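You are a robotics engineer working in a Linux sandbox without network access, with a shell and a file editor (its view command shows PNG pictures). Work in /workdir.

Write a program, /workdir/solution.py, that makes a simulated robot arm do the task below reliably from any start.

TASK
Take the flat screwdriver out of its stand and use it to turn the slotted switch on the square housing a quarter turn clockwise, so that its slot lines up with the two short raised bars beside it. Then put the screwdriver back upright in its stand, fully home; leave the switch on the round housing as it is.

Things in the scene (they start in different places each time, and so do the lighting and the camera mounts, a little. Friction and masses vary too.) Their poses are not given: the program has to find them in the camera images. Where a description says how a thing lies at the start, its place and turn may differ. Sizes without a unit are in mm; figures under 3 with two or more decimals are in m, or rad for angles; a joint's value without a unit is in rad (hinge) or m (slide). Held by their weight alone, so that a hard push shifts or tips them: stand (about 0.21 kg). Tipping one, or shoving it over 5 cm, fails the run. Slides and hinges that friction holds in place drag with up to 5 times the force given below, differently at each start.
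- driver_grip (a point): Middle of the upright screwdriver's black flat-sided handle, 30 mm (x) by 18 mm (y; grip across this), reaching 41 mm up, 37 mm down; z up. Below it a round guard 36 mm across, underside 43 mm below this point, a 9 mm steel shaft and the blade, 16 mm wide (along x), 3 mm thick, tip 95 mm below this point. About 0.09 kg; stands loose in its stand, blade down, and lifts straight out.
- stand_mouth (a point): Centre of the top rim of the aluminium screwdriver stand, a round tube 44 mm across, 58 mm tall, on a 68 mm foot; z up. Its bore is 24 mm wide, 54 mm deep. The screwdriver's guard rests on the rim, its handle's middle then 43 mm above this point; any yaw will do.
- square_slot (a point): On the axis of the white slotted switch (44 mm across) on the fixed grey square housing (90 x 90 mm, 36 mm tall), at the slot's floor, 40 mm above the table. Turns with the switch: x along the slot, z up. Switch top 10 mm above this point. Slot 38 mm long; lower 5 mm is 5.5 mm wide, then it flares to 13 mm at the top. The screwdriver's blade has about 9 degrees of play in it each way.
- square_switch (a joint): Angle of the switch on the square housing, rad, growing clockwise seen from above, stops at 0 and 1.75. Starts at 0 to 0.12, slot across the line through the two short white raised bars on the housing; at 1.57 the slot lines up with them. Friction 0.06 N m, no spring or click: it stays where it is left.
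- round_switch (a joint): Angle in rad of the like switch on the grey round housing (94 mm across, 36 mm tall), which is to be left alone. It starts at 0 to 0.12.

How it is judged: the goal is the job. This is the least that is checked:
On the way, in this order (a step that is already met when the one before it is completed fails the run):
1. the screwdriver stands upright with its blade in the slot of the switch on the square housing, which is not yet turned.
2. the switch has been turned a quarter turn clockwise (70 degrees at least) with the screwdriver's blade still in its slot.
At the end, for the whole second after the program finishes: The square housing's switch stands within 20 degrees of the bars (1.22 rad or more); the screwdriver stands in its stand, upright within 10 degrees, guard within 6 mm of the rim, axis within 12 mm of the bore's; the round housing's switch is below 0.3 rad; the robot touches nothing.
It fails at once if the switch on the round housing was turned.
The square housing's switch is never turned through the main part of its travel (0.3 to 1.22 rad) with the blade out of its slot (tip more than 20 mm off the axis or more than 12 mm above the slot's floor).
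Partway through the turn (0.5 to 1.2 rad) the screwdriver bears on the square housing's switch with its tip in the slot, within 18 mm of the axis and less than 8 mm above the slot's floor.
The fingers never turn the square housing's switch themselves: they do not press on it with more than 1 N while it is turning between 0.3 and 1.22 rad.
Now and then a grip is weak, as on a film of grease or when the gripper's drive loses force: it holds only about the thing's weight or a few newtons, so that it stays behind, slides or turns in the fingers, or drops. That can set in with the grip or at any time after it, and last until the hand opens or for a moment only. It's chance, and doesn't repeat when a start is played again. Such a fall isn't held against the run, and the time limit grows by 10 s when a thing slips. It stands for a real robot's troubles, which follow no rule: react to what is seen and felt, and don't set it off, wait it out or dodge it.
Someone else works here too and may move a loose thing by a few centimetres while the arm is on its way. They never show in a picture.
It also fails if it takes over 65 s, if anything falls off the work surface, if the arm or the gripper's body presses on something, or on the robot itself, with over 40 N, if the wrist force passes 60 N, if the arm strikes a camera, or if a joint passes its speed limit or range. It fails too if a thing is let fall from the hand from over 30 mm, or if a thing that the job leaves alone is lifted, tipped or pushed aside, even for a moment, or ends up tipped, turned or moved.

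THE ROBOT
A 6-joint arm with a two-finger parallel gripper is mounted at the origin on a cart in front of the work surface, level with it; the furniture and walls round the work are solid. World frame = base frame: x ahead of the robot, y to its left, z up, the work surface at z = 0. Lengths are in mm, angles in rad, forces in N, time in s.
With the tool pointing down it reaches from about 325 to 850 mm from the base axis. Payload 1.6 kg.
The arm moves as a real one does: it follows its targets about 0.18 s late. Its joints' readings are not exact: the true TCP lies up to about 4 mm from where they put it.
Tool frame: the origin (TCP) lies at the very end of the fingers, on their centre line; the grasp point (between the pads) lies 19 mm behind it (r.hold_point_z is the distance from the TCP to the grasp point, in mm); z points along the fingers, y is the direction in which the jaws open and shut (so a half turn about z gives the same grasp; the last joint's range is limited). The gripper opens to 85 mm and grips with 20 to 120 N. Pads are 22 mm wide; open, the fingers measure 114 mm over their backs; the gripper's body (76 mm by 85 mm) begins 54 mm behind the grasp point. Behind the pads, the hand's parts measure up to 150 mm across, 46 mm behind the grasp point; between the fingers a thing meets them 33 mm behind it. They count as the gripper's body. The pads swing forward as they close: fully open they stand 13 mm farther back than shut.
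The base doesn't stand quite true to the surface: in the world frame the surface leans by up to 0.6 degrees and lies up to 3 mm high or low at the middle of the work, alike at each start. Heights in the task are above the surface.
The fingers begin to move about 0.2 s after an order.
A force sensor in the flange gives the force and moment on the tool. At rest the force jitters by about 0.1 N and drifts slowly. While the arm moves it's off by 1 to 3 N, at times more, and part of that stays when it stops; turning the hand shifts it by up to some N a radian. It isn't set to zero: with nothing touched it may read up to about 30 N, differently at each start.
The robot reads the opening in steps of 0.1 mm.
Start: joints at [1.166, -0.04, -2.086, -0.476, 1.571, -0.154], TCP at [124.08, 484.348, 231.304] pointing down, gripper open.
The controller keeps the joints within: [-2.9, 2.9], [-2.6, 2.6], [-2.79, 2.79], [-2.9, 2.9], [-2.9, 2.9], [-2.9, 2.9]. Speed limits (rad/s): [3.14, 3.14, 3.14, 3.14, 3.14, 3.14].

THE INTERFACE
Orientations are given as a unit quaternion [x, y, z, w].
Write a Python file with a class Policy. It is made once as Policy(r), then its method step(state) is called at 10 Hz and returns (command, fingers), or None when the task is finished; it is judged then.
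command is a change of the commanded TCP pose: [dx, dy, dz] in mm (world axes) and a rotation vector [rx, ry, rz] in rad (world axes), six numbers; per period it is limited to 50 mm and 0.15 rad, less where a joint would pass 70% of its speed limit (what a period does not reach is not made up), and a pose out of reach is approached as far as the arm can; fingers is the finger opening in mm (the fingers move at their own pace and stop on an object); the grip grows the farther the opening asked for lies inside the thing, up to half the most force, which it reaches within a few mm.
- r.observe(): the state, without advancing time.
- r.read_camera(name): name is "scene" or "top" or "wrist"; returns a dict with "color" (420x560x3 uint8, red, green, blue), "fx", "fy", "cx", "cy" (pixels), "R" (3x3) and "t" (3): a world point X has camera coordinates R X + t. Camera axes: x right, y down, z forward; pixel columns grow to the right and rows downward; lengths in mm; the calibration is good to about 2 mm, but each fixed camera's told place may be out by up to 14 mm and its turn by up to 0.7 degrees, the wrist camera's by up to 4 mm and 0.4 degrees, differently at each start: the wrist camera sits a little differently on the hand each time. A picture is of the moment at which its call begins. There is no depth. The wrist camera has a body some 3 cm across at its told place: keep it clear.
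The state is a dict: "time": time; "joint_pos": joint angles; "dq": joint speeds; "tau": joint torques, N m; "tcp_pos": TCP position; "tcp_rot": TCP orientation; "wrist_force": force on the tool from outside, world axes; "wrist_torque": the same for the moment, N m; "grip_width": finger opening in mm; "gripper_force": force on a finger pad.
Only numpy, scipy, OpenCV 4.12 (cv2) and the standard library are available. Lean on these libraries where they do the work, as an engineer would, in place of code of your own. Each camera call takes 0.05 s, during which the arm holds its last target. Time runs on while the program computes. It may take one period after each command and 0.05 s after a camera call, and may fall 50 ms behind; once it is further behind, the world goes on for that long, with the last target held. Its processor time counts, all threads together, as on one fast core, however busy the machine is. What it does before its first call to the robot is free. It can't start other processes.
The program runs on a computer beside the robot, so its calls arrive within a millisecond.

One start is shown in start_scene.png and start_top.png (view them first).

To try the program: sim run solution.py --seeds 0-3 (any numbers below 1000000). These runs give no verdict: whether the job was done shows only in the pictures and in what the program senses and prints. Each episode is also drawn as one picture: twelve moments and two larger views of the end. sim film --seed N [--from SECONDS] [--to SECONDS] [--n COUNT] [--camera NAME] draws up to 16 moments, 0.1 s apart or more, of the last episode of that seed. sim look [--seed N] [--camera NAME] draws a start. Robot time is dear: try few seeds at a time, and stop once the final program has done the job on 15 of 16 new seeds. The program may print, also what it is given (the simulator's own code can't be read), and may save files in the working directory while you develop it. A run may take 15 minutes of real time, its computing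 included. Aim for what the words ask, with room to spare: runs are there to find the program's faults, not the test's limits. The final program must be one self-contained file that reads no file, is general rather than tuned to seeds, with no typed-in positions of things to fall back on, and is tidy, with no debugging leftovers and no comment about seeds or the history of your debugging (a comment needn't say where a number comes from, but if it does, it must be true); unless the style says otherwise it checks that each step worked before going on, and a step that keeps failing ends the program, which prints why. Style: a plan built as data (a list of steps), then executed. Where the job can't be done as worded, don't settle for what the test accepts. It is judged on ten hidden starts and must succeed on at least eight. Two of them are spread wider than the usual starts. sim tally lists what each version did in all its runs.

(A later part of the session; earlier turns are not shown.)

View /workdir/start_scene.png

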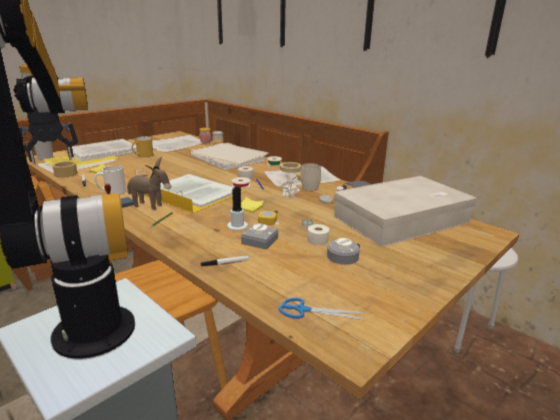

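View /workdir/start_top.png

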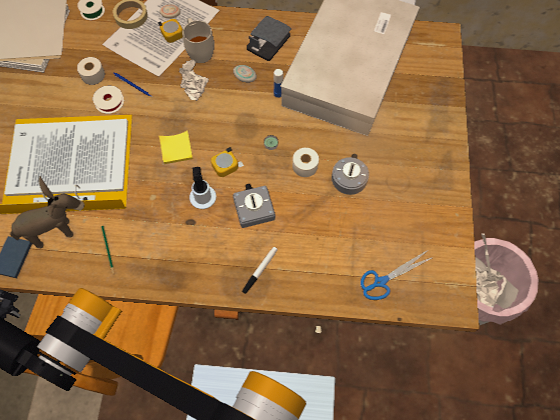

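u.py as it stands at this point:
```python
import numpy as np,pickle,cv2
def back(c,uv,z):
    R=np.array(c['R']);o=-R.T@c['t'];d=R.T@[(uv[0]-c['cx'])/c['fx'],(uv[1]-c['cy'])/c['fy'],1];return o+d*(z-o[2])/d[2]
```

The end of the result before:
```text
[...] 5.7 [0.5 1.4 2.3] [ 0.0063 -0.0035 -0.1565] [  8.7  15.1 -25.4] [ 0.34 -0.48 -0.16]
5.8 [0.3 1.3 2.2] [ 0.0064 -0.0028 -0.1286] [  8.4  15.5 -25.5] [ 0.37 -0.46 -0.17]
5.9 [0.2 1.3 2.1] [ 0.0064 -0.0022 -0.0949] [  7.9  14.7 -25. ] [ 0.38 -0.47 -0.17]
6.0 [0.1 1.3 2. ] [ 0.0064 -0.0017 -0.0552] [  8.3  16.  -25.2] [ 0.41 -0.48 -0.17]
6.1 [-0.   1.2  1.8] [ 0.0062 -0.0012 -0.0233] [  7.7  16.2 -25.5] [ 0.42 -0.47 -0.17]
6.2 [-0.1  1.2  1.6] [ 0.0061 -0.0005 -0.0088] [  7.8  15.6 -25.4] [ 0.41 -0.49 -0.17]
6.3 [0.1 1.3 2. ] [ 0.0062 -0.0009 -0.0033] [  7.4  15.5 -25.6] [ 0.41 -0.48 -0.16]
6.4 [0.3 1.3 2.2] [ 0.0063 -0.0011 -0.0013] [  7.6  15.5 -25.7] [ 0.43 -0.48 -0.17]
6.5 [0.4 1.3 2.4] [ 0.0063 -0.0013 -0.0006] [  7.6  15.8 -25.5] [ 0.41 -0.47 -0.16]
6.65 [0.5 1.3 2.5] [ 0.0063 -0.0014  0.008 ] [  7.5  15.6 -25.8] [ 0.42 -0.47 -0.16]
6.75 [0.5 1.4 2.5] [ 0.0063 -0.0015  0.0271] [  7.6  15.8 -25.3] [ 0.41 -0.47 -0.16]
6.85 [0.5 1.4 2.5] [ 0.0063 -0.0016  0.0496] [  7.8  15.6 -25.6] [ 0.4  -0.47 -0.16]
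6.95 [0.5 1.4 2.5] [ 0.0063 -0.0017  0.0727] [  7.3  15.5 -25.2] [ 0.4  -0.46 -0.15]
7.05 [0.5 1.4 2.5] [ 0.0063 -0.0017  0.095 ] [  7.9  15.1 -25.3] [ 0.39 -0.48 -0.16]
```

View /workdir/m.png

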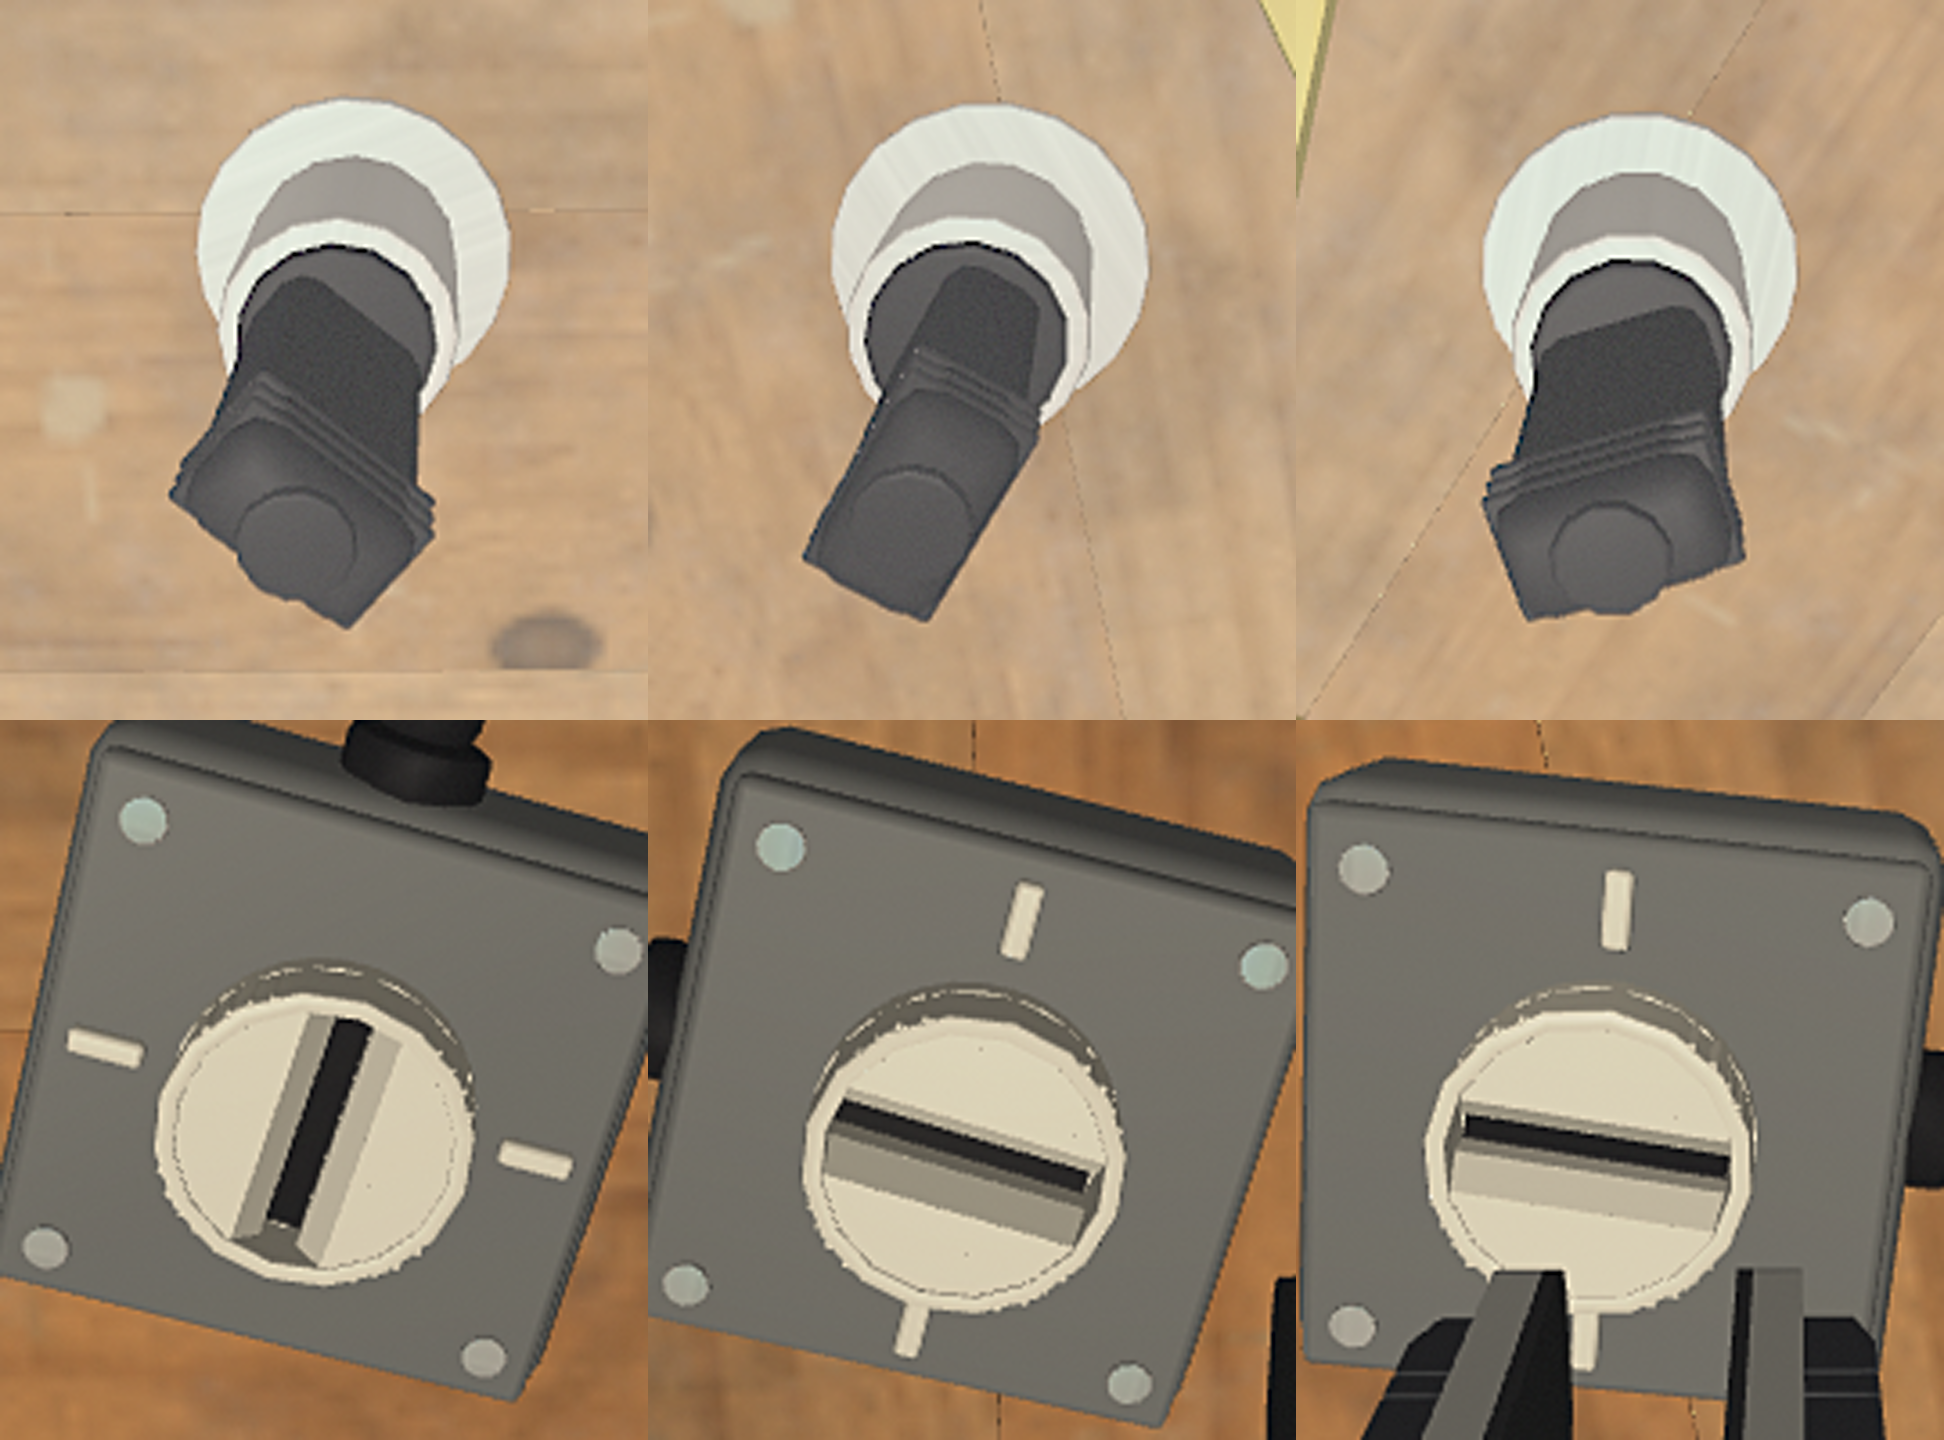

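```bash
cd /workdir; cat > vis.py <<'E'
import cv2
import numpy as np
from scipy.ndimage import map_coordinates
from scipy.optimize import least_squares
from scipy.spatial.transform import Rotation

def spin(yaw):
    return Rotation.from_euler("z", yaw).as_matrix()

class View:
    def __init__(self, shot):
        self.rgb = np.asarray(shot["color"])
        self.K = np.array([[shot["fx"], 0, shot["cx"]], [0, shot["fy"], shot["cy"]], [0, 0, 1]])
        self.R = np.asarray(shot["R"], float)
        self.eye = -self.R.T @ np.asarray(shot["t"], float)
    def project(self, points):
        q = (np.asarray(points) - self.eye) @ (self.K @ self.R).T
        return q[..., :2] / q[..., 2:]

def ring(r,z,n,c=(0,0),sign=1):
    a=np.linspace(0,2*np.pi,n,endpoint=False);d=np.c_[np.cos(a),np.sin(a),0*a]
    return np.c_[d*r+[*c,z],sign*d]
def edges(view,P,N,reach):
    g=view.rgb[...,2].astype(np.float32)
    uv=view.project(P);t=view.project(P+np.cross([0,0,.5],N))-uv
    n=np.c_[-t[:,1],t[:,0]];n/=np.linalg.norm(n,axis=1)[:,None]
    s=np.arange(-reach,reach+.01,.25)
    def at(o):
        q=uv[:,None]+(s+o)[None,:,None]*n[:,None];return map_coordinates(g,[q[...,1],q[...,0]],order=1,mode='nearest')
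    d=at(-1)+at(-.5)-at(.5)-at(1);k=d.argmax(1)
    return uv+s[k][:,None]*n,n,d.max(1)>30
E
cat > t1.py <<'E'
from vis import *;import pickle
np.set_printoptions(precision=2,suppress=True)
l,p=pickle.load(open('d/e0.pk','rb'))
V=[View(c) for s,c in p];T=[Rotation.from_quat(s['tcp_rot']).as_matrix() for s,c in p]
def run(idx,model,x):
    def W(x,i):
        m=model(x[6:]);R=spin(x[3]);return m[:,:3]@R.T+x[:3]-T[i]@[x[4],x[5],0],m[:,3:]@R.T
    for reach in(10,6,3,2,2):
        E={i:edges(V[i],*W(x,i),reach) for i in idx}
        f=lambda x:np.concatenate([((V[i].project(W(x,i)[0])-E[i][0])*E[i][1]).sum(1)[E[i][2]] for i in idx]+[(x[6:]-x0[6:])*(5 if reach>3 else .01)])
        r=least_squares(f,x,loss='cauchy',f_scale=max(.3,reach/6));x=r.x
    print(x,np.median(abs(r.fun)))
from u import back
print(back(p[5][1],(237,271),50),back(p[1][1],(258,200),4))
x0=np.array([*back(p[5][1],(237,271),50)[:2],0,-.27,0,0,22,35,3.5,37.])
run([4,5,6,7],lambda q:np.vstack([ring(q[0],50,60)]+[ring(q[2],q[3],16,(a*q[1],b*q[1])) for a in(-1,1) for b in(-1,1)]),x0)
x0=np.array([*back(p[1][1],(258,200),4)[:2],0,0,0,0,34,4,22.])
run([0,1,2,3],lambda q:np.vstack([ring(q[0],q[1],80),ring(q[2],58,60),ring(q[2],q[1],60,sign=-1)]),x0)
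for uv in[(169,444/3.6+155+165),(189,448)]:pass
for uv in[(68,1038),(142,1056),(500,1150),(572,1168)]: print(back(p[5][1],(uv[0]/3.6+150,(uv[1]-720)/3.6+155),38))
E
python3 t1.py; for s in 6 7 8 9 10 11 12 13 14 15 16 17 18 19 20 21 22 23; do sim look --seed $s --camera top; done | tail -1
```

```text
[597.78 -20.87  50.  ] [587.17 262.97   4.  ]
[600.53 -20.24   0.28  -0.28   3.32  -0.46  21.68  34.15   3.26  37.04] 0.25039036013123434
[ 589.54  263.49   -6.8  -647.92    4.41    0.21   36.96    5.51   23.28] 0.1815145285982851
[607.6   14.97  38.  ]
[604.82   4.6   38.  ]
[589.98 -46.74  38.  ]
[587.06 -57.32  38.  ]
picture: /workdir/pics/look_26.png
```

```bash
cd /workdir; cat >> t1.py <<'E'
def arc(r,z,half,n,sign=1):
    a=np.linspace(-half,half,n);d=np.c_[np.cos(a),np.sin(a),0*a];return np.c_[d*r+[0,0,z],sign*d]
for free in(1,0):
  x=x0=np.array([590,263,0,0,0,34,4,22,22.])
  def W(x,i):
    m=np.vstack([arc(x[5],x[6],2,60),arc(x[7],58,1.2,30),arc(x[8],x[6],1,30,-1)]);e=V[i].eye-x0[:3];R=spin(np.arctan2(e[1],e[0]));return m[:,:3]@R.T+x[:3]-T[i]@[x[3],x[4],0],m[:,3:]@R.T
  for reach in(8,6,3,2,2):
    E={i:edges(V[i],*W(x,i),reach) for i in range(4)}
    f=lambda x:np.concatenate([((V[i].project(W(x,i)[0])-E[i][0])*E[i][1]).sum(1)[E[i][2]] for i in range(4)]+[(x[5:]-x0[5:])*(5 if reach>3 else .01)*np.array([1,1 if free else 1000,1,1])])
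    r=least_squares(f,x,loss='soft_l1',f_scale=max(.3,reach/6));x=r.x
  print(x,np.median(abs(r.fun)))
# handle corners triangulated
def tri(obs):
    f=lambda X:np.concatenate([V[i].project(X-T[i]@[x[3],x[4],0])-np.array([(u-648*(i-1)+.5)/3.6-.5+o[0]-90,(v+.5)/3.6-.5+o[1]-100]) for (i,o),(u,v) in zip(((1,(250,230)),(2,(240,215)),(3,(265,220))),obs)])
    r=least_squares(f,[590,263,130.]);print(r.x-x[:3],abs(r.fun).max());return r.x
a=tri([(297,543),(910,525),(1611,558)]);b=tri([(168,495),(926,623),(1480,500)]);
E
python3 t1.py | tail -4; python3 -c "
import cv2,numpy as np
im=[cv2.imread(f'pics/look_{i}.png')[80:330,40:500] for i in range(9,27)]
cv2.imwrite('m.png',np.vstack([np.hstack(im[i:i+3]) for i in range(0,18,3)]))"
```

View /workdir/m.png

```text
[589.61 263.52  -6.67   4.07   0.11  33.8    5.86  21.49  21.8 ] 0.24639632679773818
[589.49 263.54  -8.21   4.85   0.26  34.13   4.01  21.89  21.99] 0.2453827613565605
[  0.6    0.34 142.44] 0.8153272796108979
[ 13.7    2.13 160.55] 26.46379515474146
```

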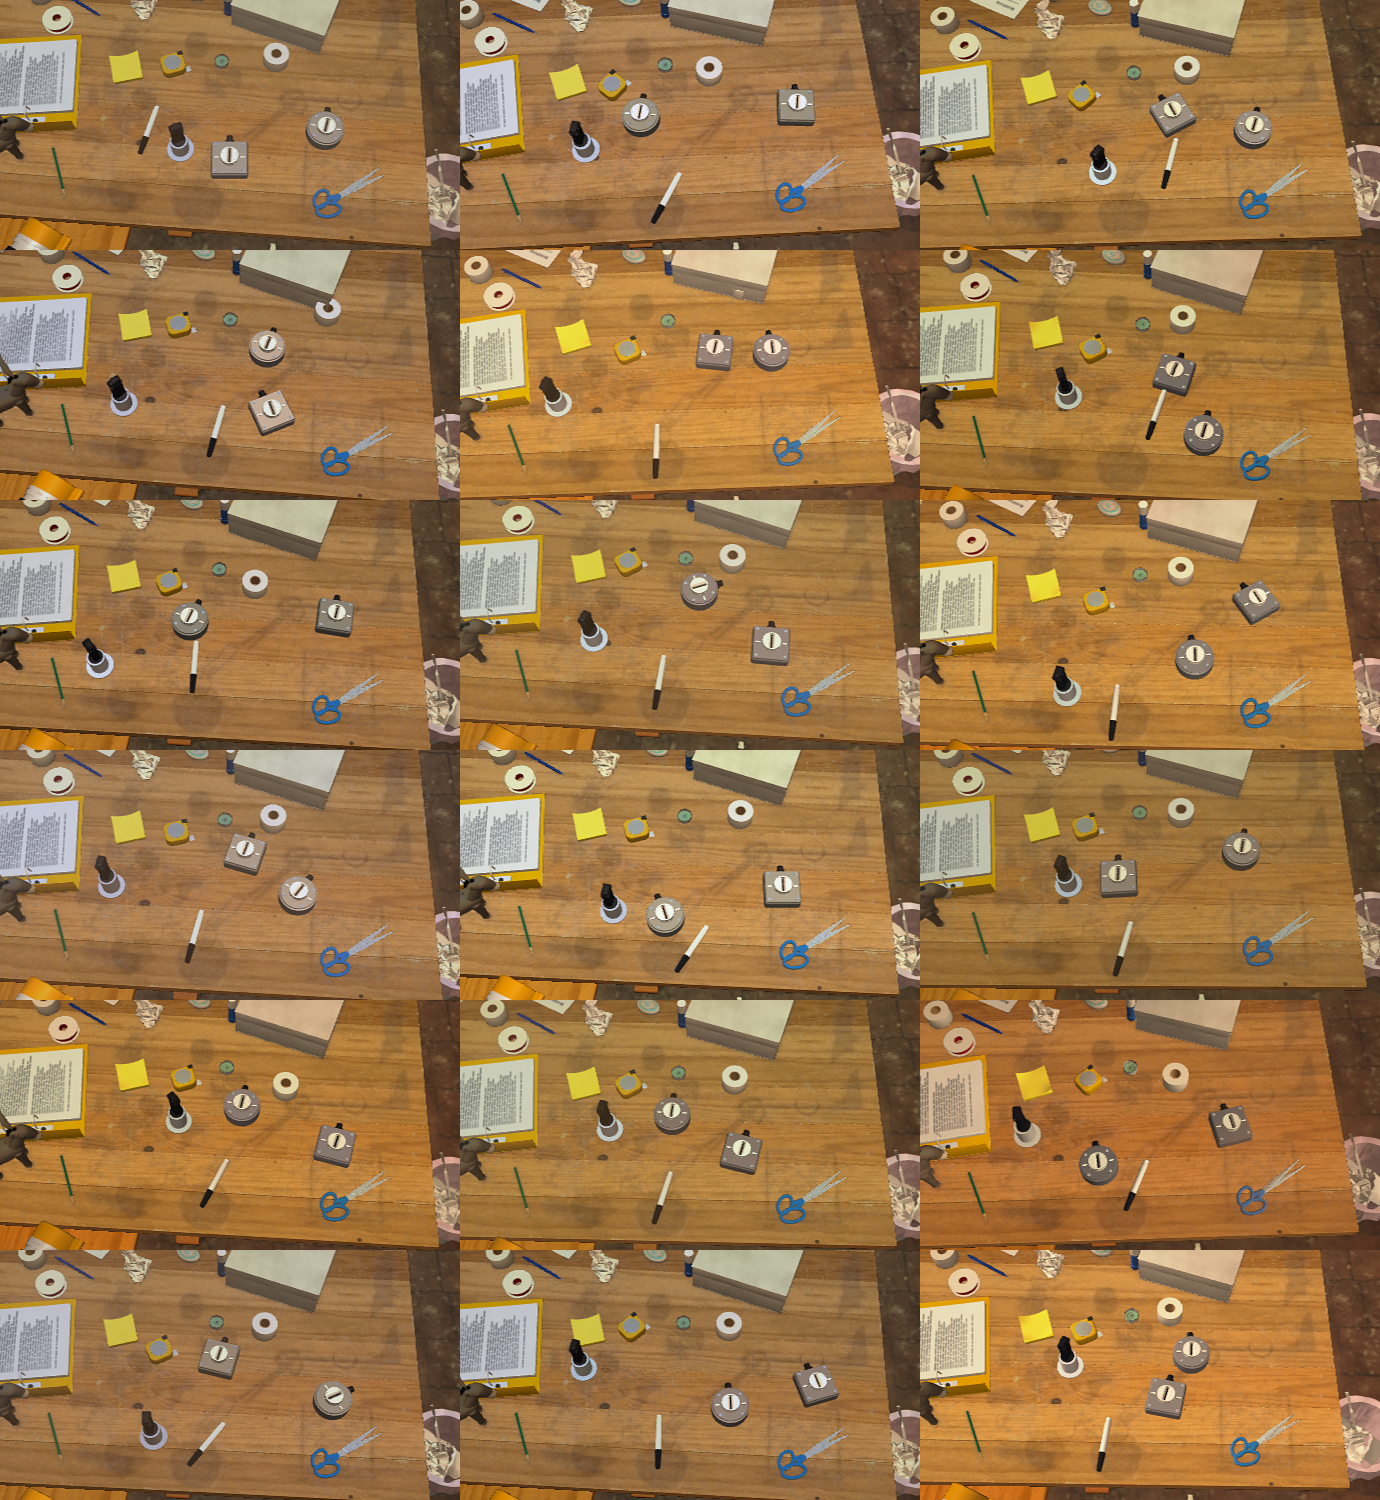

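```bash
cd /workdir; cat > part1.py <<'E'
"""Turn the switch on the square housing with the screwdriver, then put the screwdriver back.

Lengths are in mm, angles in rad, forces in N. The job is the list PLAN at the end of the file.
"""
from collections import Counter, namedtuple

import cv2
import numpy as np
from scipy.ndimage import map_coordinates
from scipy.optimize import least_squares
from scipy.spatial.transform import Rotation

cv2.setNumThreads(1)

# The things, from the table up; the screwdriver from the middle of its handle.
LID_Z, SLOT_Z, SWITCH_Z = 36.0, 40.0, 50.0
FOOT_Z, RIM_Z = 6.0, 58.0
GUARD_DOWN, TIP_DOWN = 43.0, 95.0
BLADE_PLAY = np.radians(9)

UP = np.array([0.0, 0.0, 1.0])
WOOD, PALE, GREY, BLACK = (175, 120, 60), (215, 210, 195), (120, 112, 105), (25, 22, 20)


# ---------------------------------------------------------------- geometry

def spin(yaw):
    return Rotation.from_euler("z", yaw).as_matrix()


def pointing_down(yaw):
    return spin(yaw) @ np.diag([1.0, -1.0, -1.0])


def heading(vector):
    return np.arctan2(vector[1], vector[0])


def nearest(angle, reference, period=np.pi):
    """The angle, give or take whole periods, that lies nearest to the reference."""
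    return reference + (angle - reference + period / 2) % period - period / 2


def arc(radius, z, count, facing=0.0, half=np.pi):
    """Points on a level arc round the z axis."""
    angles = facing + half * ((2 * np.arange(count) + 1) / count - 1)
    return np.c_[radius * np.cos(angles), radius * np.sin(angles), np.full(count, float(z))]


def grid(centre, half_x, half_y, pitch):
    x, y = np.meshgrid(np.arange(-half_x, half_x + 0.1, pitch), np.arange(-half_y, half_y + 0.1, pitch))
    return np.c_[x.ravel(), y.ravel(), np.zeros(x.size)] + centre


def box(half_x, half_y, low, high):
    return np.array([(x, y, z) for x in (-half_x, half_x) for y in (-half_y, half_y) for z in (low, high)], float)


def cylinder(radius, low, high):
    return np.vstack([arc(radius, low, 20), arc(radius, high, 20)])


class Pose(namedtuple("Pose", "pos rot")):
    """A frame: its origin and its rotation matrix."""

    def place(self, points):
        return np.asarray(points, float) @ self.rot.T + self.pos

    def times(self, other):
        return Pose(self.place(other.pos), self.rot @ other.rot)

    def inverse(self):
        return Pose(-self.rot.T @ self.pos, self.rot.T)

    @property
    def yaw(self):
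        return heading(self.rot[:, 0])


# ---------------------------------------------------------------- vision

class View:
    """A picture with its camera; `shift` corrects the camera's told place."""

    def __init__(self, shot, shift=0.0):
        self.rgb = np.asarray(shot["color"])
        rot = np.asarray(shot["R"], float)
        lens = np.array([[shot["fx"], 0, shot["cx"]], [0, shot["fy"], shot["cy"]], [0, 0, 1]])
        self.matrix = lens @ rot
        self.eye = -rot.T @ np.asarray(shot["t"], float) + shift
        self.paleness = self.rgb[..., 2] / np.float32(np.median(self.rgb[::8, ::8, 0]))
        self.darkness = -np.log(self.rgb[..., 0] + np.float32(25))

    def project(self, points):
        rays = (points - self.eye) @ self.matrix.T
        return rays[..., :2] / rays[..., 2:]

    def colours(self, points):
        pixels = np.rint(self.project(points)).astype(int)
        rows, columns = self.rgb.shape[:2]
        return self.rgb[pixels[..., 1].clip(0, rows - 1), pixels[..., 0].clip(0, columns - 1)].astype(np.float32)


def match_colours(view, places, patches):
    """Correlate a pattern of (points, colour) patches with the picture at each of the places."""
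    def features(rgb):
        pair = np.stack([rgb[..., 2], rgb[..., 0] - rgb[..., 2]], axis=-2)
        pair = pair - pair.mean(axis=-1, keepdims=True)
        return pair / (np.sqrt((pair ** 2).sum(axis=(-1, -2), keepdims=True)) + 20)

    points = np.vstack([patch for patch, _ in patches])
    expected = np.vstack([np.tile(np.float32(colour), (len(patch), 1)) for patch, colour in patches])
    return (features(view.colours(places[:, None] + points)) * features(expected)).sum(axis=(1, 2))


def find_edges(image, pixels, normals, reach):
    """The steepest fall of the image along each normal, and whether it is a clear one."""
    steps = np.arange(-reach - 1, reach + 1.01, 0.25)
    probes = pixels[:, None] + steps[:, None] * normals[:, None]
    values = map_coordinates(image, [probes[..., 1], probes[..., 0]], order=1, mode="nearest")
    fall = (values[:, :-8] + values[:, 2:-6] - values[:, 6:-2] - values[:, 8:]) / 2
    return pixels + steps[4:-4][fall.argmax(axis=1), None] * normals, fall.max(axis=1) > 0.1


def fit_edges(sights, start, spread, reaches):
    """Fit parameters so that model outlines lie on edges; also gives the share that do.

    sights(x) lists (image, draw, normals), where draw(x) gives the outline's pixels and the image
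    falls along the normals. `spread` is how far each parameter is expected to lie from `start`.
    """
    start = x = np.asarray(start, float)
    for reach in reaches:
        found = [(draw, normals, *find_edges(image, draw(x), normals, reach)) for image, draw, normals in sights(x)]
        clear = np.concatenate([entry[3] for entry in found])

        def gaps(x):
            return np.concatenate([((draw(x) - edges) * normals).sum(axis=1) for draw, normals, edges, _ in found])

        x = least_squares(lambda x: np.r_[gaps(x)[clear], (x - start) / spread], x, x_scale=spread,
                          loss="soft_l1" if reach > 3 else "cauchy", f_scale=0.6, max_nfev=8).x
    return x, np.mean(clear & (abs(gaps(x)) < 1.2))


def level_normals(view, points, outwards):
    """Picture normals of level edges that face `outwards`."""
    along = view.project(points + np.cross(UP, outwards)) - view.project(points)
    return np.c_[-along[:, 1], along[:, 0]] / np.linalg.norm(along, axis=1, keepdims=True)


def squareness(view, place):
    """How much more a housing's lid covers a square's corners than the space by its sides, and the square's yaw."""
    lid = np.median(view.colours(place + arc(36, LID_Z, 24)), axis=0)
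    around = arc(54, LID_Z, 120)
    unlike = np.minimum(np.linalg.norm(view.colours(place + around) - lid, axis=1) / 50, 1)
    wave = -np.mean(unlike * np.exp(4j * heading(around.T)))
    return abs(wave), np.angle(wave) / 4


def spot_square_housing(view, places):
    """Rough pose of the square housing (x along its bars), or None."""
    pattern = [(arc(15, SWITCH_Z, 12), PALE), (arc(37, LID_Z, 16), GREY), (arc(74, LID_Z / 2, 10), WOOD)]
    scores = match_colours(view, places, pattern)
    candidates = []
    while len(candidates) < 3 and scores.max() > 0.6:
        peak = places[scores.argmax()]
        scores[np.linalg.norm(places - peak, axis=1) < 70] = 0
        near = grid(peak, 8, 8, 1)
        disc = [(arc(19, SWITCH_Z, 24), PALE), (arc(26, SWITCH_Z, 24), GREY)]
        centred = match_colours(view, near, disc)
        if centred.max() > 0.6:
            place = near[centred.argmax()]
            candidates.append((*squareness(view, place), place))
    strength, yaw, place = max(candidates, key=lambda candidate: candidate[0], default=(0, 0, None))
    if strength < 0.1:
        return None
    bars = np.vstack([arc(r, LID_Z + 2, 7, side, 0.15) for r in (31, 35) for side in (0, np.pi)])
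    poses = [Pose(place, spin(yaw + turn)) for turn in (0, np.pi / 2)]
    return max(poses, key=lambda pose: view.colours(pose.place(bars)).sum())


def fit_housing(views, rough, hand_rots=None):
    """Pose of the square housing from its switch and lid screws, the camera's shift, and the fit's quality.

    The camera's shift on the hand is only fitted if the hand's rotation for each view is given.
    """
    screws = [arc(3.3, LID_Z + 1, 14) + (x, y, 0) for x in (-34, 34) for y in (-34, 34)]
    points = np.vstack([arc(21.6, SWITCH_Z, 48)] + screws)
    outwards = np.vstack([arc(1, 0, 48)] + 4 * [arc(1, 0, 14)])
    rots = hand_rots or [np.zeros((3, 3))] * len(views)

    def sight(view, rot, x):
        def world(x):
            return Pose(x[:3], spin(x[3])).place(points) - rot[:, :2] @ x[4:]
        normals = level_normals(view, world(x), outwards @ spin(x[3]).T)
        return view.paleness, lambda x: view.project(world(x)), normals

    x, quality = fit_edges(lambda x: [sight(view, rot, x) for view, rot in zip(views, rots)],
                           [*rough.pos, rough.yaw, 0, 0], [10, 10, 5, 0.3, 5, 5], (12, 7, 4, 2))
    return Pose(x[:3], spin(x[3])), np.r_[x[4:], 0], quality


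def switch_angle(view, housing):
    """The switch's clockwise angle from the dark floor of its slot: 0 across the bars, pi/2 in line."""
    points = grid(UP * (SLOT_Z + 1), 16, 16, 0.4)
    points = points[np.linalg.norm(points[:, :2], axis=1) < 16]
    light = view.colours(housing.place(points)).sum(axis=1)
    dark, bright = np.percentile(light, [2, 80])
    floor = points[light <= dark + 0.2 * (bright - dark), :2]
    along = cv2.fitLine(np.float32(floor), cv2.DIST_HUBER, 0, 0.01, 0.001).ravel()
    return nearest(np.pi / 2 - heading(along), np.pi / 4)


def spot_stand(view, places, loaded):
    """Rough place of the stand, with or without the screwdriver in it, or None."""
    facing = heading(view.eye - places.mean(axis=0))
    pattern = [(arc(29, FOOT_Z, 12, facing, 1.7), PALE), (arc(22, 32, 4, facing, 0.7), GREY),
               (arc(42, 0, 12, facing, 2.0), WOOD)]
    if loaded:
        pattern += [(arc(7, z, 4), BLACK) for z in (70, 100, 130)]
    else:
        pattern += [(arc(17, RIM_Z, 10), PALE), (arc(6, RIM_Z, 4, facing + np.pi, 1.5), GREY)]
    scores = match_colours(view, places, pattern)
    return places[scores.argmax()] if scores.max() > 0.65 else None


def fit_stand(view, rough):
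    """Place of the stand from the edges of its foot and rim on the camera's side, and the fit's quality."""
    facing = heading(view.eye - rough)
    rings = [(33.8, FOOT_Z, 50, 1.9, 1), (21.6, RIM_Z, 30, 1.2, 1), (21.8, FOOT_Z, 20, 1.0, -1)]
    points = np.vstack([arc(radius, z, count, facing, half) for radius, z, count, half, _ in rings])
    outwards = np.vstack([arc(sign, 0, count, facing, half) for _, _, count, half, sign in rings])
    sight = (view.paleness, lambda x: view.project(points + x), level_normals(view, points + rough, outwards))
    return fit_edges(lambda x: [sight], rough, [10, 10, 4], (8, 4, 2))


# Convex pieces of the screwdriver's black part: guard, handle (rounded), ribs and cap.
BLACK_PARTS = [cylinder(17.9, -GUARD_DOWN, -37), np.vstack([box(15, 6.5, -37, 35), box(12.5, 9, -37, 35)]),
               box(15.2, 9.2, 22, 32), cylinder(8, 35, 41)]


def silhouette(view, parts, covers=()):
    """Points on the joint outline of convex parts, clear of the covers, and their picture normals."""
    shapes = [np.float32(view.project(part)) for part in [*parts, *covers]]
    orders = [cv2.convexHull(shape, returnPoints=False).ravel() for shape in shapes]
    mask = np.zeros(view.rgb.shape[:2], np.uint8)
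    for shape, order in zip(shapes, orders):
        cv2.fillConvexPoly(mask, np.int32(shape[order] * 16), 1, shift=4)
    points, normals = [], []
    for part, shape, order in zip(parts, shapes, orders):
        loop = np.r_[order, order[0]]
        sides = np.diff(shape[loop], axis=0)
        lengths = np.linalg.norm(sides, axis=1)
        marks = np.interp(np.arange(0.5, lengths.sum() - 0.5, 2.5), np.r_[0, lengths.cumsum()], np.arange(len(loop)))
        side, share = marks.astype(int), marks[:, None] % 1
        points.append(part[loop[side]] * (1 - share) + part[loop[side + 1]] * share)
        normals.append(np.c_[sides[side, 1], -sides[side, 0]] / lengths[side, None])
    points, normals = np.vstack(points), np.vstack(normals)
    beside = view.project(points) + 2 * normals
    free = map_coordinates(mask, beside.T[::-1], order=0, cval=1) == 0
    return points[free], normals[free]


def fit_driver(view, rough, spread, reaches, covers=()):
    """Pose of the screwdriver from its black outline, and the fit's quality.

    `spread` bounds the three shifts and the three turns, in the screwdriver's own frame.
    """
    def pose(x):
        return rough.times(Pose(x[:3], Rotation.from_rotvec(x[3:]).as_matrix()))

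    def sights(x):
        points, normals = silhouette(view, [pose(x).place(part) for part in BLACK_PARTS], covers)
        own = pose(x).inverse().place(points)
        return [(view.darkness, lambda x: view.project(pose(x).place(own)), normals)]

    x, quality = fit_edges(sights, np.zeros(6), spread, reaches)
    return pose(x), quality


def find_standing_driver(view, stand):
    """Pose of the screwdriver that stands in the stand, and the fit's quality."""
    def contrast(pose):
        points, normals = silhouette(view, [pose.place(part) for part in BLACK_PARTS])
        pixels = view.project(shifts[:, None] + points)
        inside, outside = (map_coordinates(view.darkness, (pixels + side * normals).T[::-1], order=0)
                           for side in (-2, 2))
        scores = (inside - outside).mean(axis=0)
        return scores.max(), Pose(pose.pos + shifts[scores.argmax()], pose.rot)

    shifts = grid(np.zeros(3), 6, 6, 1.5)
    trials = [contrast(Pose(stand + UP * (RIM_Z + GUARD_DOWN), spin(yaw))) for yaw in np.arange(18) * np.pi / 18]
    rough = max(trials, key=lambda trial: trial[0])[1]
    return fit_driver(view, rough, [5, 5, 0.02, 1e-4, 1e-4, 0.5], (5, 3, 2))
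E
cat > t2.py <<'E'
from part1 import *;import pickle,time,part1
np.set_printoptions(precision=2,suppress=True)
l,p=pickle.load(open('d/e0.pk','rb'))
T=[Rotation.from_quat(s['tcp_rot']).as_matrix() for s,c in p];V=[View(c) for s,c in p]
t=time.time();r=spot_square_housing(V[5],grid([612,-27,0],45,45,3));print(r.pos,r.yaw,time.time()-t)
for a,b in((5,6),(5,7),(6,7),(4,6)):
  h,sh,q=fit_housing([V[a],V[b]],r,[T[a],T[b]]);print(h.pos,h.yaw,sh,q,time.time()-t)
V=[View(c,R@sh) for (s,c),R in zip(p,T)]
for i in range(4,8):
  g,_,q=fit_housing([V[i]],h);print(g.pos,g.yaw,q,switch_angle(V[i],g))
o=[]
for i in range(4):
  t=time.time();s=spot_stand(V[i],grid([600,261,0],70,70,2.5),True);s2,q=fit_stand(V[i],s);d,q2=find_standing_driver(V[i],s2);print(s,s2,q,d.pos,d.yaw,q2,time.time()-t)
  P,_=silhouette(V[i],[d.place(a) for a in BLACK_PARTS]);im=cv2.resize(V[i].rgb[130:330,170:350,::-1],None,fx=4,fy=4)
  for u in V[i].project(P):cv2.circle(im,np.int32((u-[170,130]+.5)*4),1,(0,0,255),-1)
  o.append(im[:,120:600])
cv2.imwrite('m.png',np.hstack(o))
st,c=pickle.load(open('d/s_22846.pk','rb'));c=c['top'];o=[]
for i in [*range(1,7),*range(9,27)]:
  im=cv2.imread(f'pics/look_{i}.png');c['color']=im[...,::-1].copy();v=View(c);G=grid([580,0,0],270,560,5);t=time.time()
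  h=spot_square_housing(v,G);s=spot_stand(v,G,True);print(i,h and (h.pos,round(squareness(v,h.pos)[0],2)),s,round(time.time()-t,2))
  if h: cv2.line(im,*np.int32(v.project(h.place([[-60,0,36],[60,0,36]]))),(0,0,255))
  if s is not None: cv2.circle(im,np.int32(v.project(s)),18,(0,255,0))
  o.append(im[110:290,80:450])
cv2.imwrite('m2.png',np.vstack([np.hstack(o[i:i+4]) for i in range(0,24,4)]))
E
python3 t2.py
```

View /workdir/m.png

View /workdir/m2.png

```text
[598. -19.   0.] 0.5106378813936681 0.0055694580078125
[600.57 -20.3    0.83] 0.4719603979942168 [ 3.14 -0.54  0.  ] 0.44711538461538464 0.027616500854492188
[600.64 -20.25   1.15] 0.5513782688786513 [ 3.05 -0.6   0.  ] 0.4423076923076923 0.04474139213562012
[600.63 -20.29   0.87] 0.6291005760865145 [ 3.11 -0.55  0.  ] 0.42788461538461536 0.0632166862487793
[600.4  -19.91   0.49] 0.6280676414903714 [ 2.92 -0.3   0.  ] 0.46153846153846156 0.08050084114074707
[600.31 -19.91   0.23] 0.5544156940260253 0.49038461538461536 -0.6747975
[600.54 -20.58   1.26] 0.7572437686067167 0.5 -0.4653901
[600.38 -19.92   0.5 ] 0.6311236639561355 0.47115384615384615 -0.5969829
[600.97 -20.36   1.37] 0.5506031120765624 0.4230769230769231 -0.6782641
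[587.5 263.5   0. ] [588.2  264.38  -8.35] 1.0 [587.83 264.67  92.65] 0.8667691679928684 0.9105691056910569 0.039302825927734375
[585.  263.5   0. ] [588.48 263.79  -6.24] 1.0 [588.36 264.11  94.76] 0.8237524579501367 0.8444444444444444 0.04096174240112305
[590.  263.5   0. ] [589.07 262.4   -6.6 ] 1.0 [589.45 261.83  94.4 ] 0.8429707487057927 0.7922077922077922 0.04147481918334961
[587.5 261.    0. ] [589.33 264.48  -5.37] 1.0 [589.44 265.12  95.63] 0.88891685750225 0.8689655172413793 0.044329166412353516
1 (array([611., -25.,   0.]), np.float64(0.11)) [600. 260.   0.] 0.16
2 (array([ 671., -323.,    0.]), np.float64(0.11)) [500. 255.   0.] 0.12
3 None [620. 230.   0.] 0.11
4 None [455. 345.   0.] 0.11
5 None [415. 315.   0.] 0.11
6 None [625. 165.   0.] 0.11
9 None [525. 140.   0.] 0.11
10 (array([ 647., -248.,    0.]), np.float64(0.1)) [515. 275.   0.] 0.11
11 None [470. 130.   0.] 0.11
12 None [510. 275.   0.] 0.11
13 (array([654., -43.,   0.]), np.float64(0.11)) [510. 340.   0.] 0.11
14 None [530. 220.   0.] 0.11
15 None [475. 330.   0.] 0.11
16 None [545. 255.   0.] 0.11
17 (array([ 663., -248.,    0.]), np.float64(0.11)) [410. 210.   0.] 0.11
18 None [555. 310.   0.] 0.11
19 None [490. 200.   0.] 0.11
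20 None [560. 220.   0.] 0.11
21 None [600. 150.   0.] 0.11
22 None [580. 220.   0.] 0.11
23 (array([ 589., -182.,    0.]), np.float64(0.1)) [555. 325.   0.] 0.11
24 None [430. 195.   0.] 0.11
25 None [605. 290.   0.] 0.11
26 None [615. 220.   0.] 0.11
```

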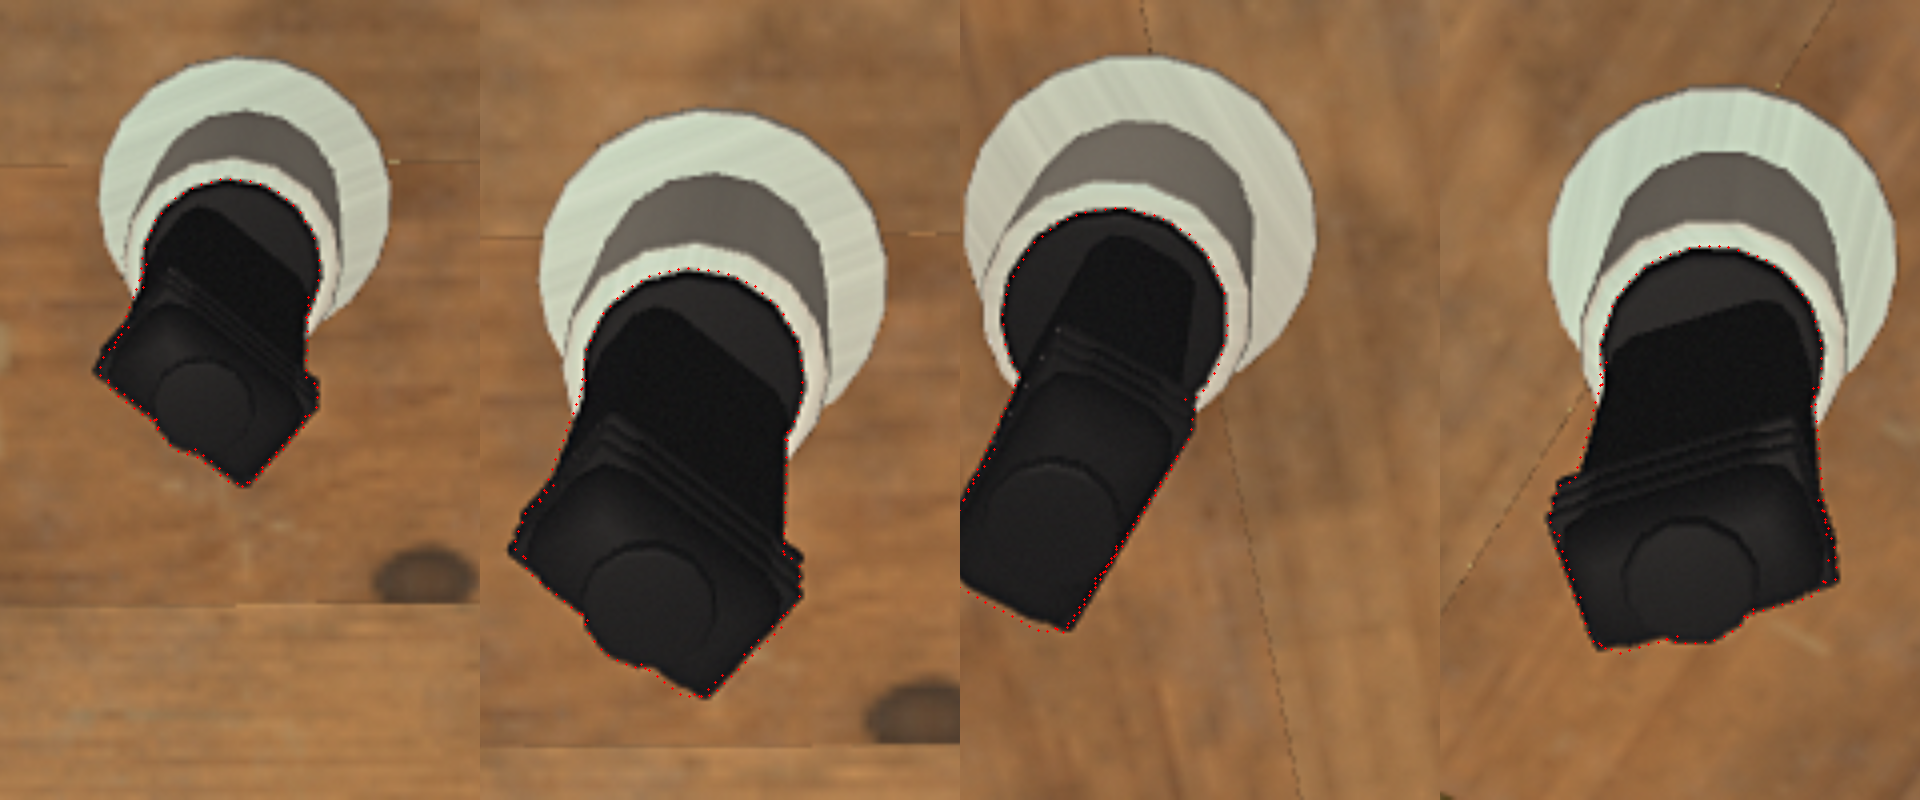

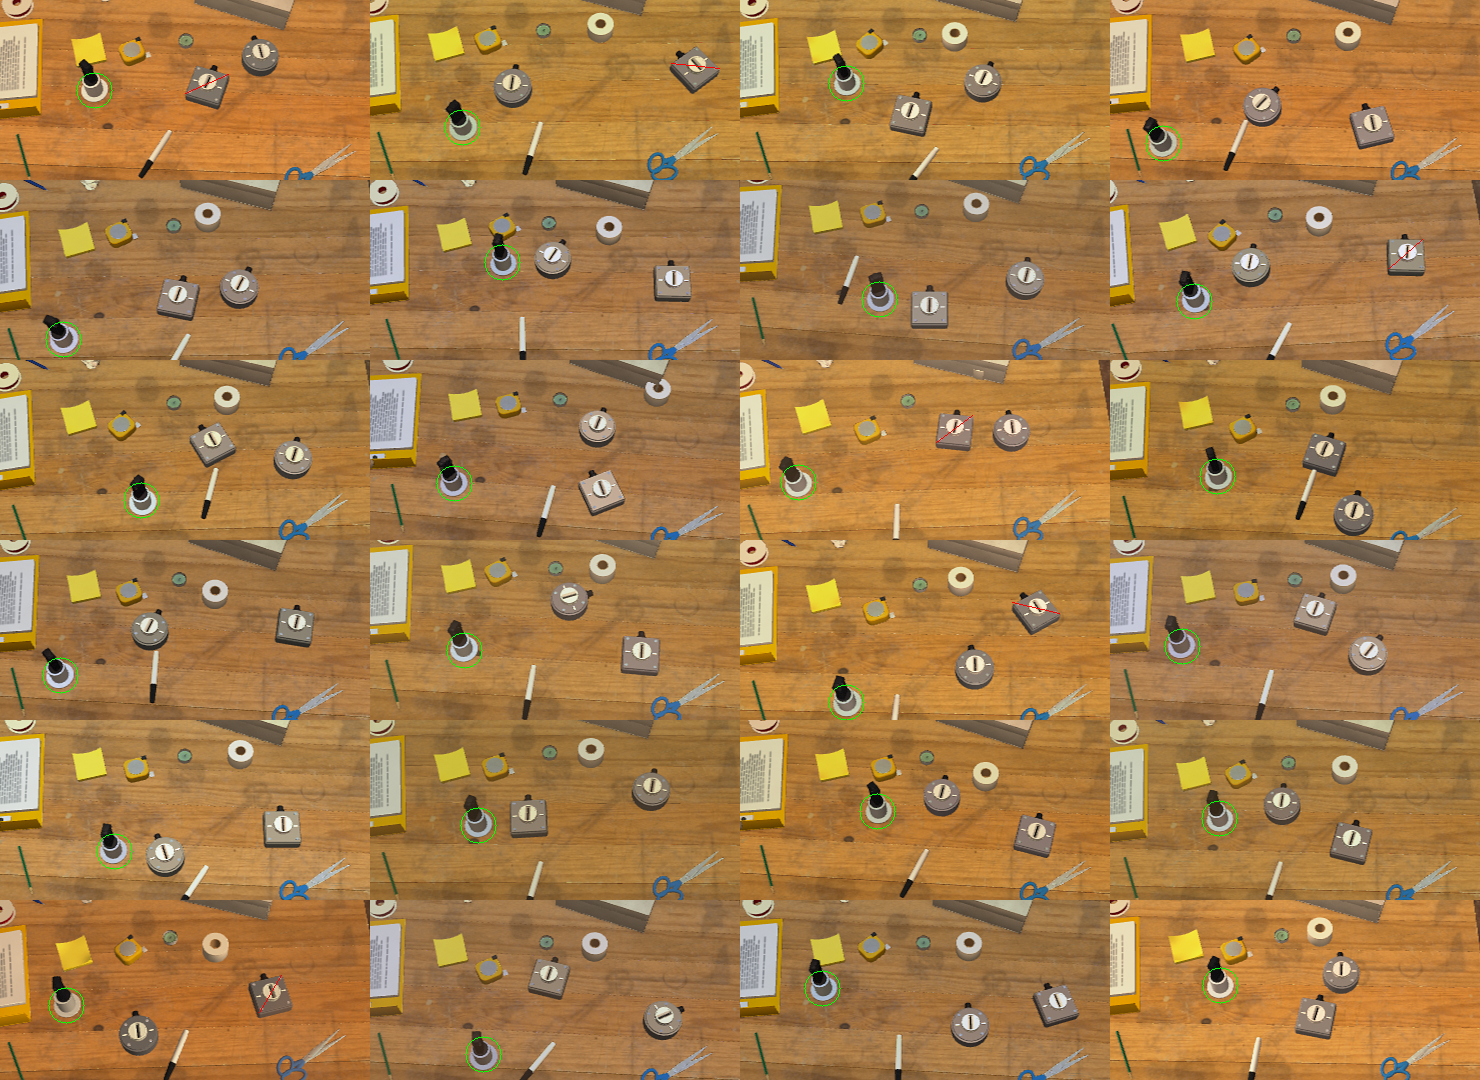

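```bash
cd /workdir; python3 - <<'E'
s=open('part1.py').read()
a=s.index('def squareness');b=s.index('def spot_square')
s=s[:a]+'''def squareness(view, place):
    """Strength and yaw of the four-cornered part of a housing's outline against the wood."""
    def warmth(points):
        red, _, blue = view.colours(place + points).T
        return (red - blue) / (red + blue + 10)

    lid, wood = (np.median(warmth(arc(radius, z, 24))) for radius, z in ((36, LID_Z), (80, 0)))
    around = np.vstack([arc(radius, LID_Z / 2, 120) for radius in (52, 55, 58, 61)])
    covered = np.clip((wood - warmth(around)) / max(wood - lid, 0.1), 0, 1)
    wave = -np.mean(covered * np.exp(4j * heading(around.T)))
    return abs(wave), np.angle(wave) / 4


'''+s[b:]
open('part1.py','w').write(s)
E
cat >> t2.py <<'E'
orig=part1.squareness
def sq(v,p):
    r=orig(v,p);print(round(r[0],2),end=' ');return r
part1.squareness=sq
for i in [*range(1,7),*range(9,27)]:
  c['color']=cv2.imread(f'pics/look_{i}.png')[...,::-1].copy();spot_square_housing(View(c),G);print('|',end='')
from scipy.optimize import minimize
def parts(q): return [cylinder(q[0],-43,-37),np.vstack([box(q[1],q[2]-q[3],-37,34),box(q[1]-q[3],q[2],-37,34)]),box(q[4],q[5],q[6],q[7]),cylinder(q[8],35,41)]
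D=[find_standing_driver(V[i],fit_stand(V[i],np.array([588,263,0.]))[0])[0] for i in range(4)]
def cost(q):
    e=0
    for i in range(4):
        d=Pose(D[i].pos+[q[10+2*i],q[11+2*i],q[18]],spin(.85+q[9]/20))
        P,n=silhouette(V[i],[d.place(a) for a in parts(q)]);u=V[i].project(P);E,_=find_edges(V[i].darkness,u,n,3);e+=np.mean(np.minimum(((u-E)**2).sum(1),4))
    return e/4
for dz in(0,):
  r=minimize(cost,[17.8,15,9,2.5,15.2,9.2,22,32,8]+[0]*10,method='Powell',options=dict(maxfev=6000));print('\n',r.x,r.fun)
E
python3 t2.py
```

```text
[598. -19.   0.] 1.3059989447359925 0.006705522537231445
[600.57 -20.33   1.15] 1.2914321856587563 [ 3.   -0.52  0.  ] 0.9855769230769231 0.02854180335998535
[600.63 -20.32   1.4 ] 1.2915943242981491 [ 2.94 -0.57  0.  ] 0.8990384615384616 0.04411029815673828
[600.6  -20.33   1.09] 1.2919517684425037 [ 3.02 -0.55  0.  ] 0.8894230769230769 0.06082797050476074
[600.31 -20.     0.95] 1.2915785207184463 [ 2.75 -0.26  0.  ] 0.9903846153846154 0.07603287696838379
[600.36 -20.01   1.13] 1.2911439303579808 1.0 0.06423354
[600.41 -20.62   1.36] 1.2911809092137891 0.9903846153846154 0.06476319
[600.31 -19.97   0.89] 1.2916844065417379 0.9807692307692307 0.06476295
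[600.9  -20.55   1.41] 1.2922899622996675 0.7980769230769231 0.06472063
[587.5 266.    0. ] [588.22 264.31  -7.25] 1.0 [588.   264.56  93.75] 0.8750959705519943 0.9338842975206612 0.04246377944946289
[587.5 263.5   0. ] [588.34 263.74  -6.14] 1.0 [588.27 264.05  94.86] 0.8230061171583026 0.8646616541353384 0.042899131774902344
[590.  263.5   0. ] [589.07 262.23  -6.6 ] 1.0 [589.46 261.66  94.4 ] 0.84215524513009 0.7922077922077922 0.04257392883300781
[587.5 266.    0. ] [589.24 264.61  -5.33] 1.0 [589.29 265.23  95.67] 0.8925109586424617 0.8671328671328671 0.046399593353271484
1 (array([611., -25.,   0.]), np.float64(0.17)) [600. 260.   0.] 0.16
2 (array([ 671., -323.,    0.]), np.float64(0.18)) [500. 255.   0.] 0.12
3 (array([531.,  64.,   0.]), np.float64(0.16)) [620. 230.   0.] 0.13
4 (array([ 508., -159.,    0.]), np.float64(0.17)) [455. 345.   0.] 0.13
5 (array([522.,  45.,   0.]), np.float64(0.16)) [415. 315.   0.] 0.11
6 (array([ 575., -262.,    0.]), np.float64(0.17)) [625. 165.   0.] 0.12
9 (array([495.,  16.,   0.]), np.float64(0.15)) [525. 140.   0.] 0.11
10 (array([ 647., -248.,    0.]), np.float64(0.17)) [515. 275.   0.] 0.11
11 (array([620., -36.,   0.]), np.float64(0.18)) [470. 130.   0.] 0.11
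12 (array([491., -86.,   0.]), np.float64(0.16)) [510. 275.   0.] 0.12
13 (array([654., -43.,   0.]), np.float64(0.16)) [510. 340.   0.] 0.11
14 (array([592., -42.,   0.]), np.float64(0.14)) [530. 220.   0.] 0.11
15 (array([ 619., -244.,    0.]), np.float64(0.14)) [475. 330.   0.] 0.11
16 (array([ 537., -181.,    0.]), np.float64(0.17)) [545. 255.   0.] 0.12
17 (array([ 663., -248.,    0.]), np.float64(0.17)) [410. 210.   0.] 0.12
18 (array([649., -18.,   0.]), np.float64(0.16)) [555. 310.   0.] 0.12
19 (array([ 557., -209.,    0.]), np.float64(0.16)) [490. 200.   0.] 0.12
20 (array([577.,  97.,   0.]), np.float64(0.18)) [560. 220.   0.] 0.13
21 (array([ 540., -242.,    0.]), np.float64(0.16)) [600. 150.   0.] 0.12
22 (array([ 517., -109.,    0.]), np.float64(0.15)) [580. 220.   0.] 0.13
23 (array([ 589., -182.,    0.]), np.float64(0.17)) [555. 325.   0.] 0.13
24 (array([632.,  46.,   0.]), np.float64(0.14)) [430. 195.   0.] 0.12
25 (array([ 569., -296.,    0.]), np.float64(0.17)) [605. 290.   0.] 0.13
26 (array([527., -23.,   0.]), np.float64(0.16)) [615. 220.   0.] 0.12
0.17 0.03 |0.18 0.05 |0.16 0.04 |0.05 0.17 |0.03 0.16 |0.03 0.17 |0.03 0.15 |0.04 0.17 |0.04 0.18 |0.16 0.04 |0.04 0.16 |0.05 0.14 |0.14 0.03 |0.17 0.03 |0.17 0.04 |0.03 0.16 |0.16 0.05 |0.18 0.02 |0.05 0.16 |0.04 0.15 |0.04 0.17 |0.14 0.01 |0.17 0.04 |0.05 0.16 |
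 [17.86 14.62  9.    2.51 15.56  9.83 21.18 31.98  7.97  0.41  0.06 -0.02
 -0.01 -0.   -0.21  0.07 -0.05  0.07  0.  ] 0.25786943146243907
```

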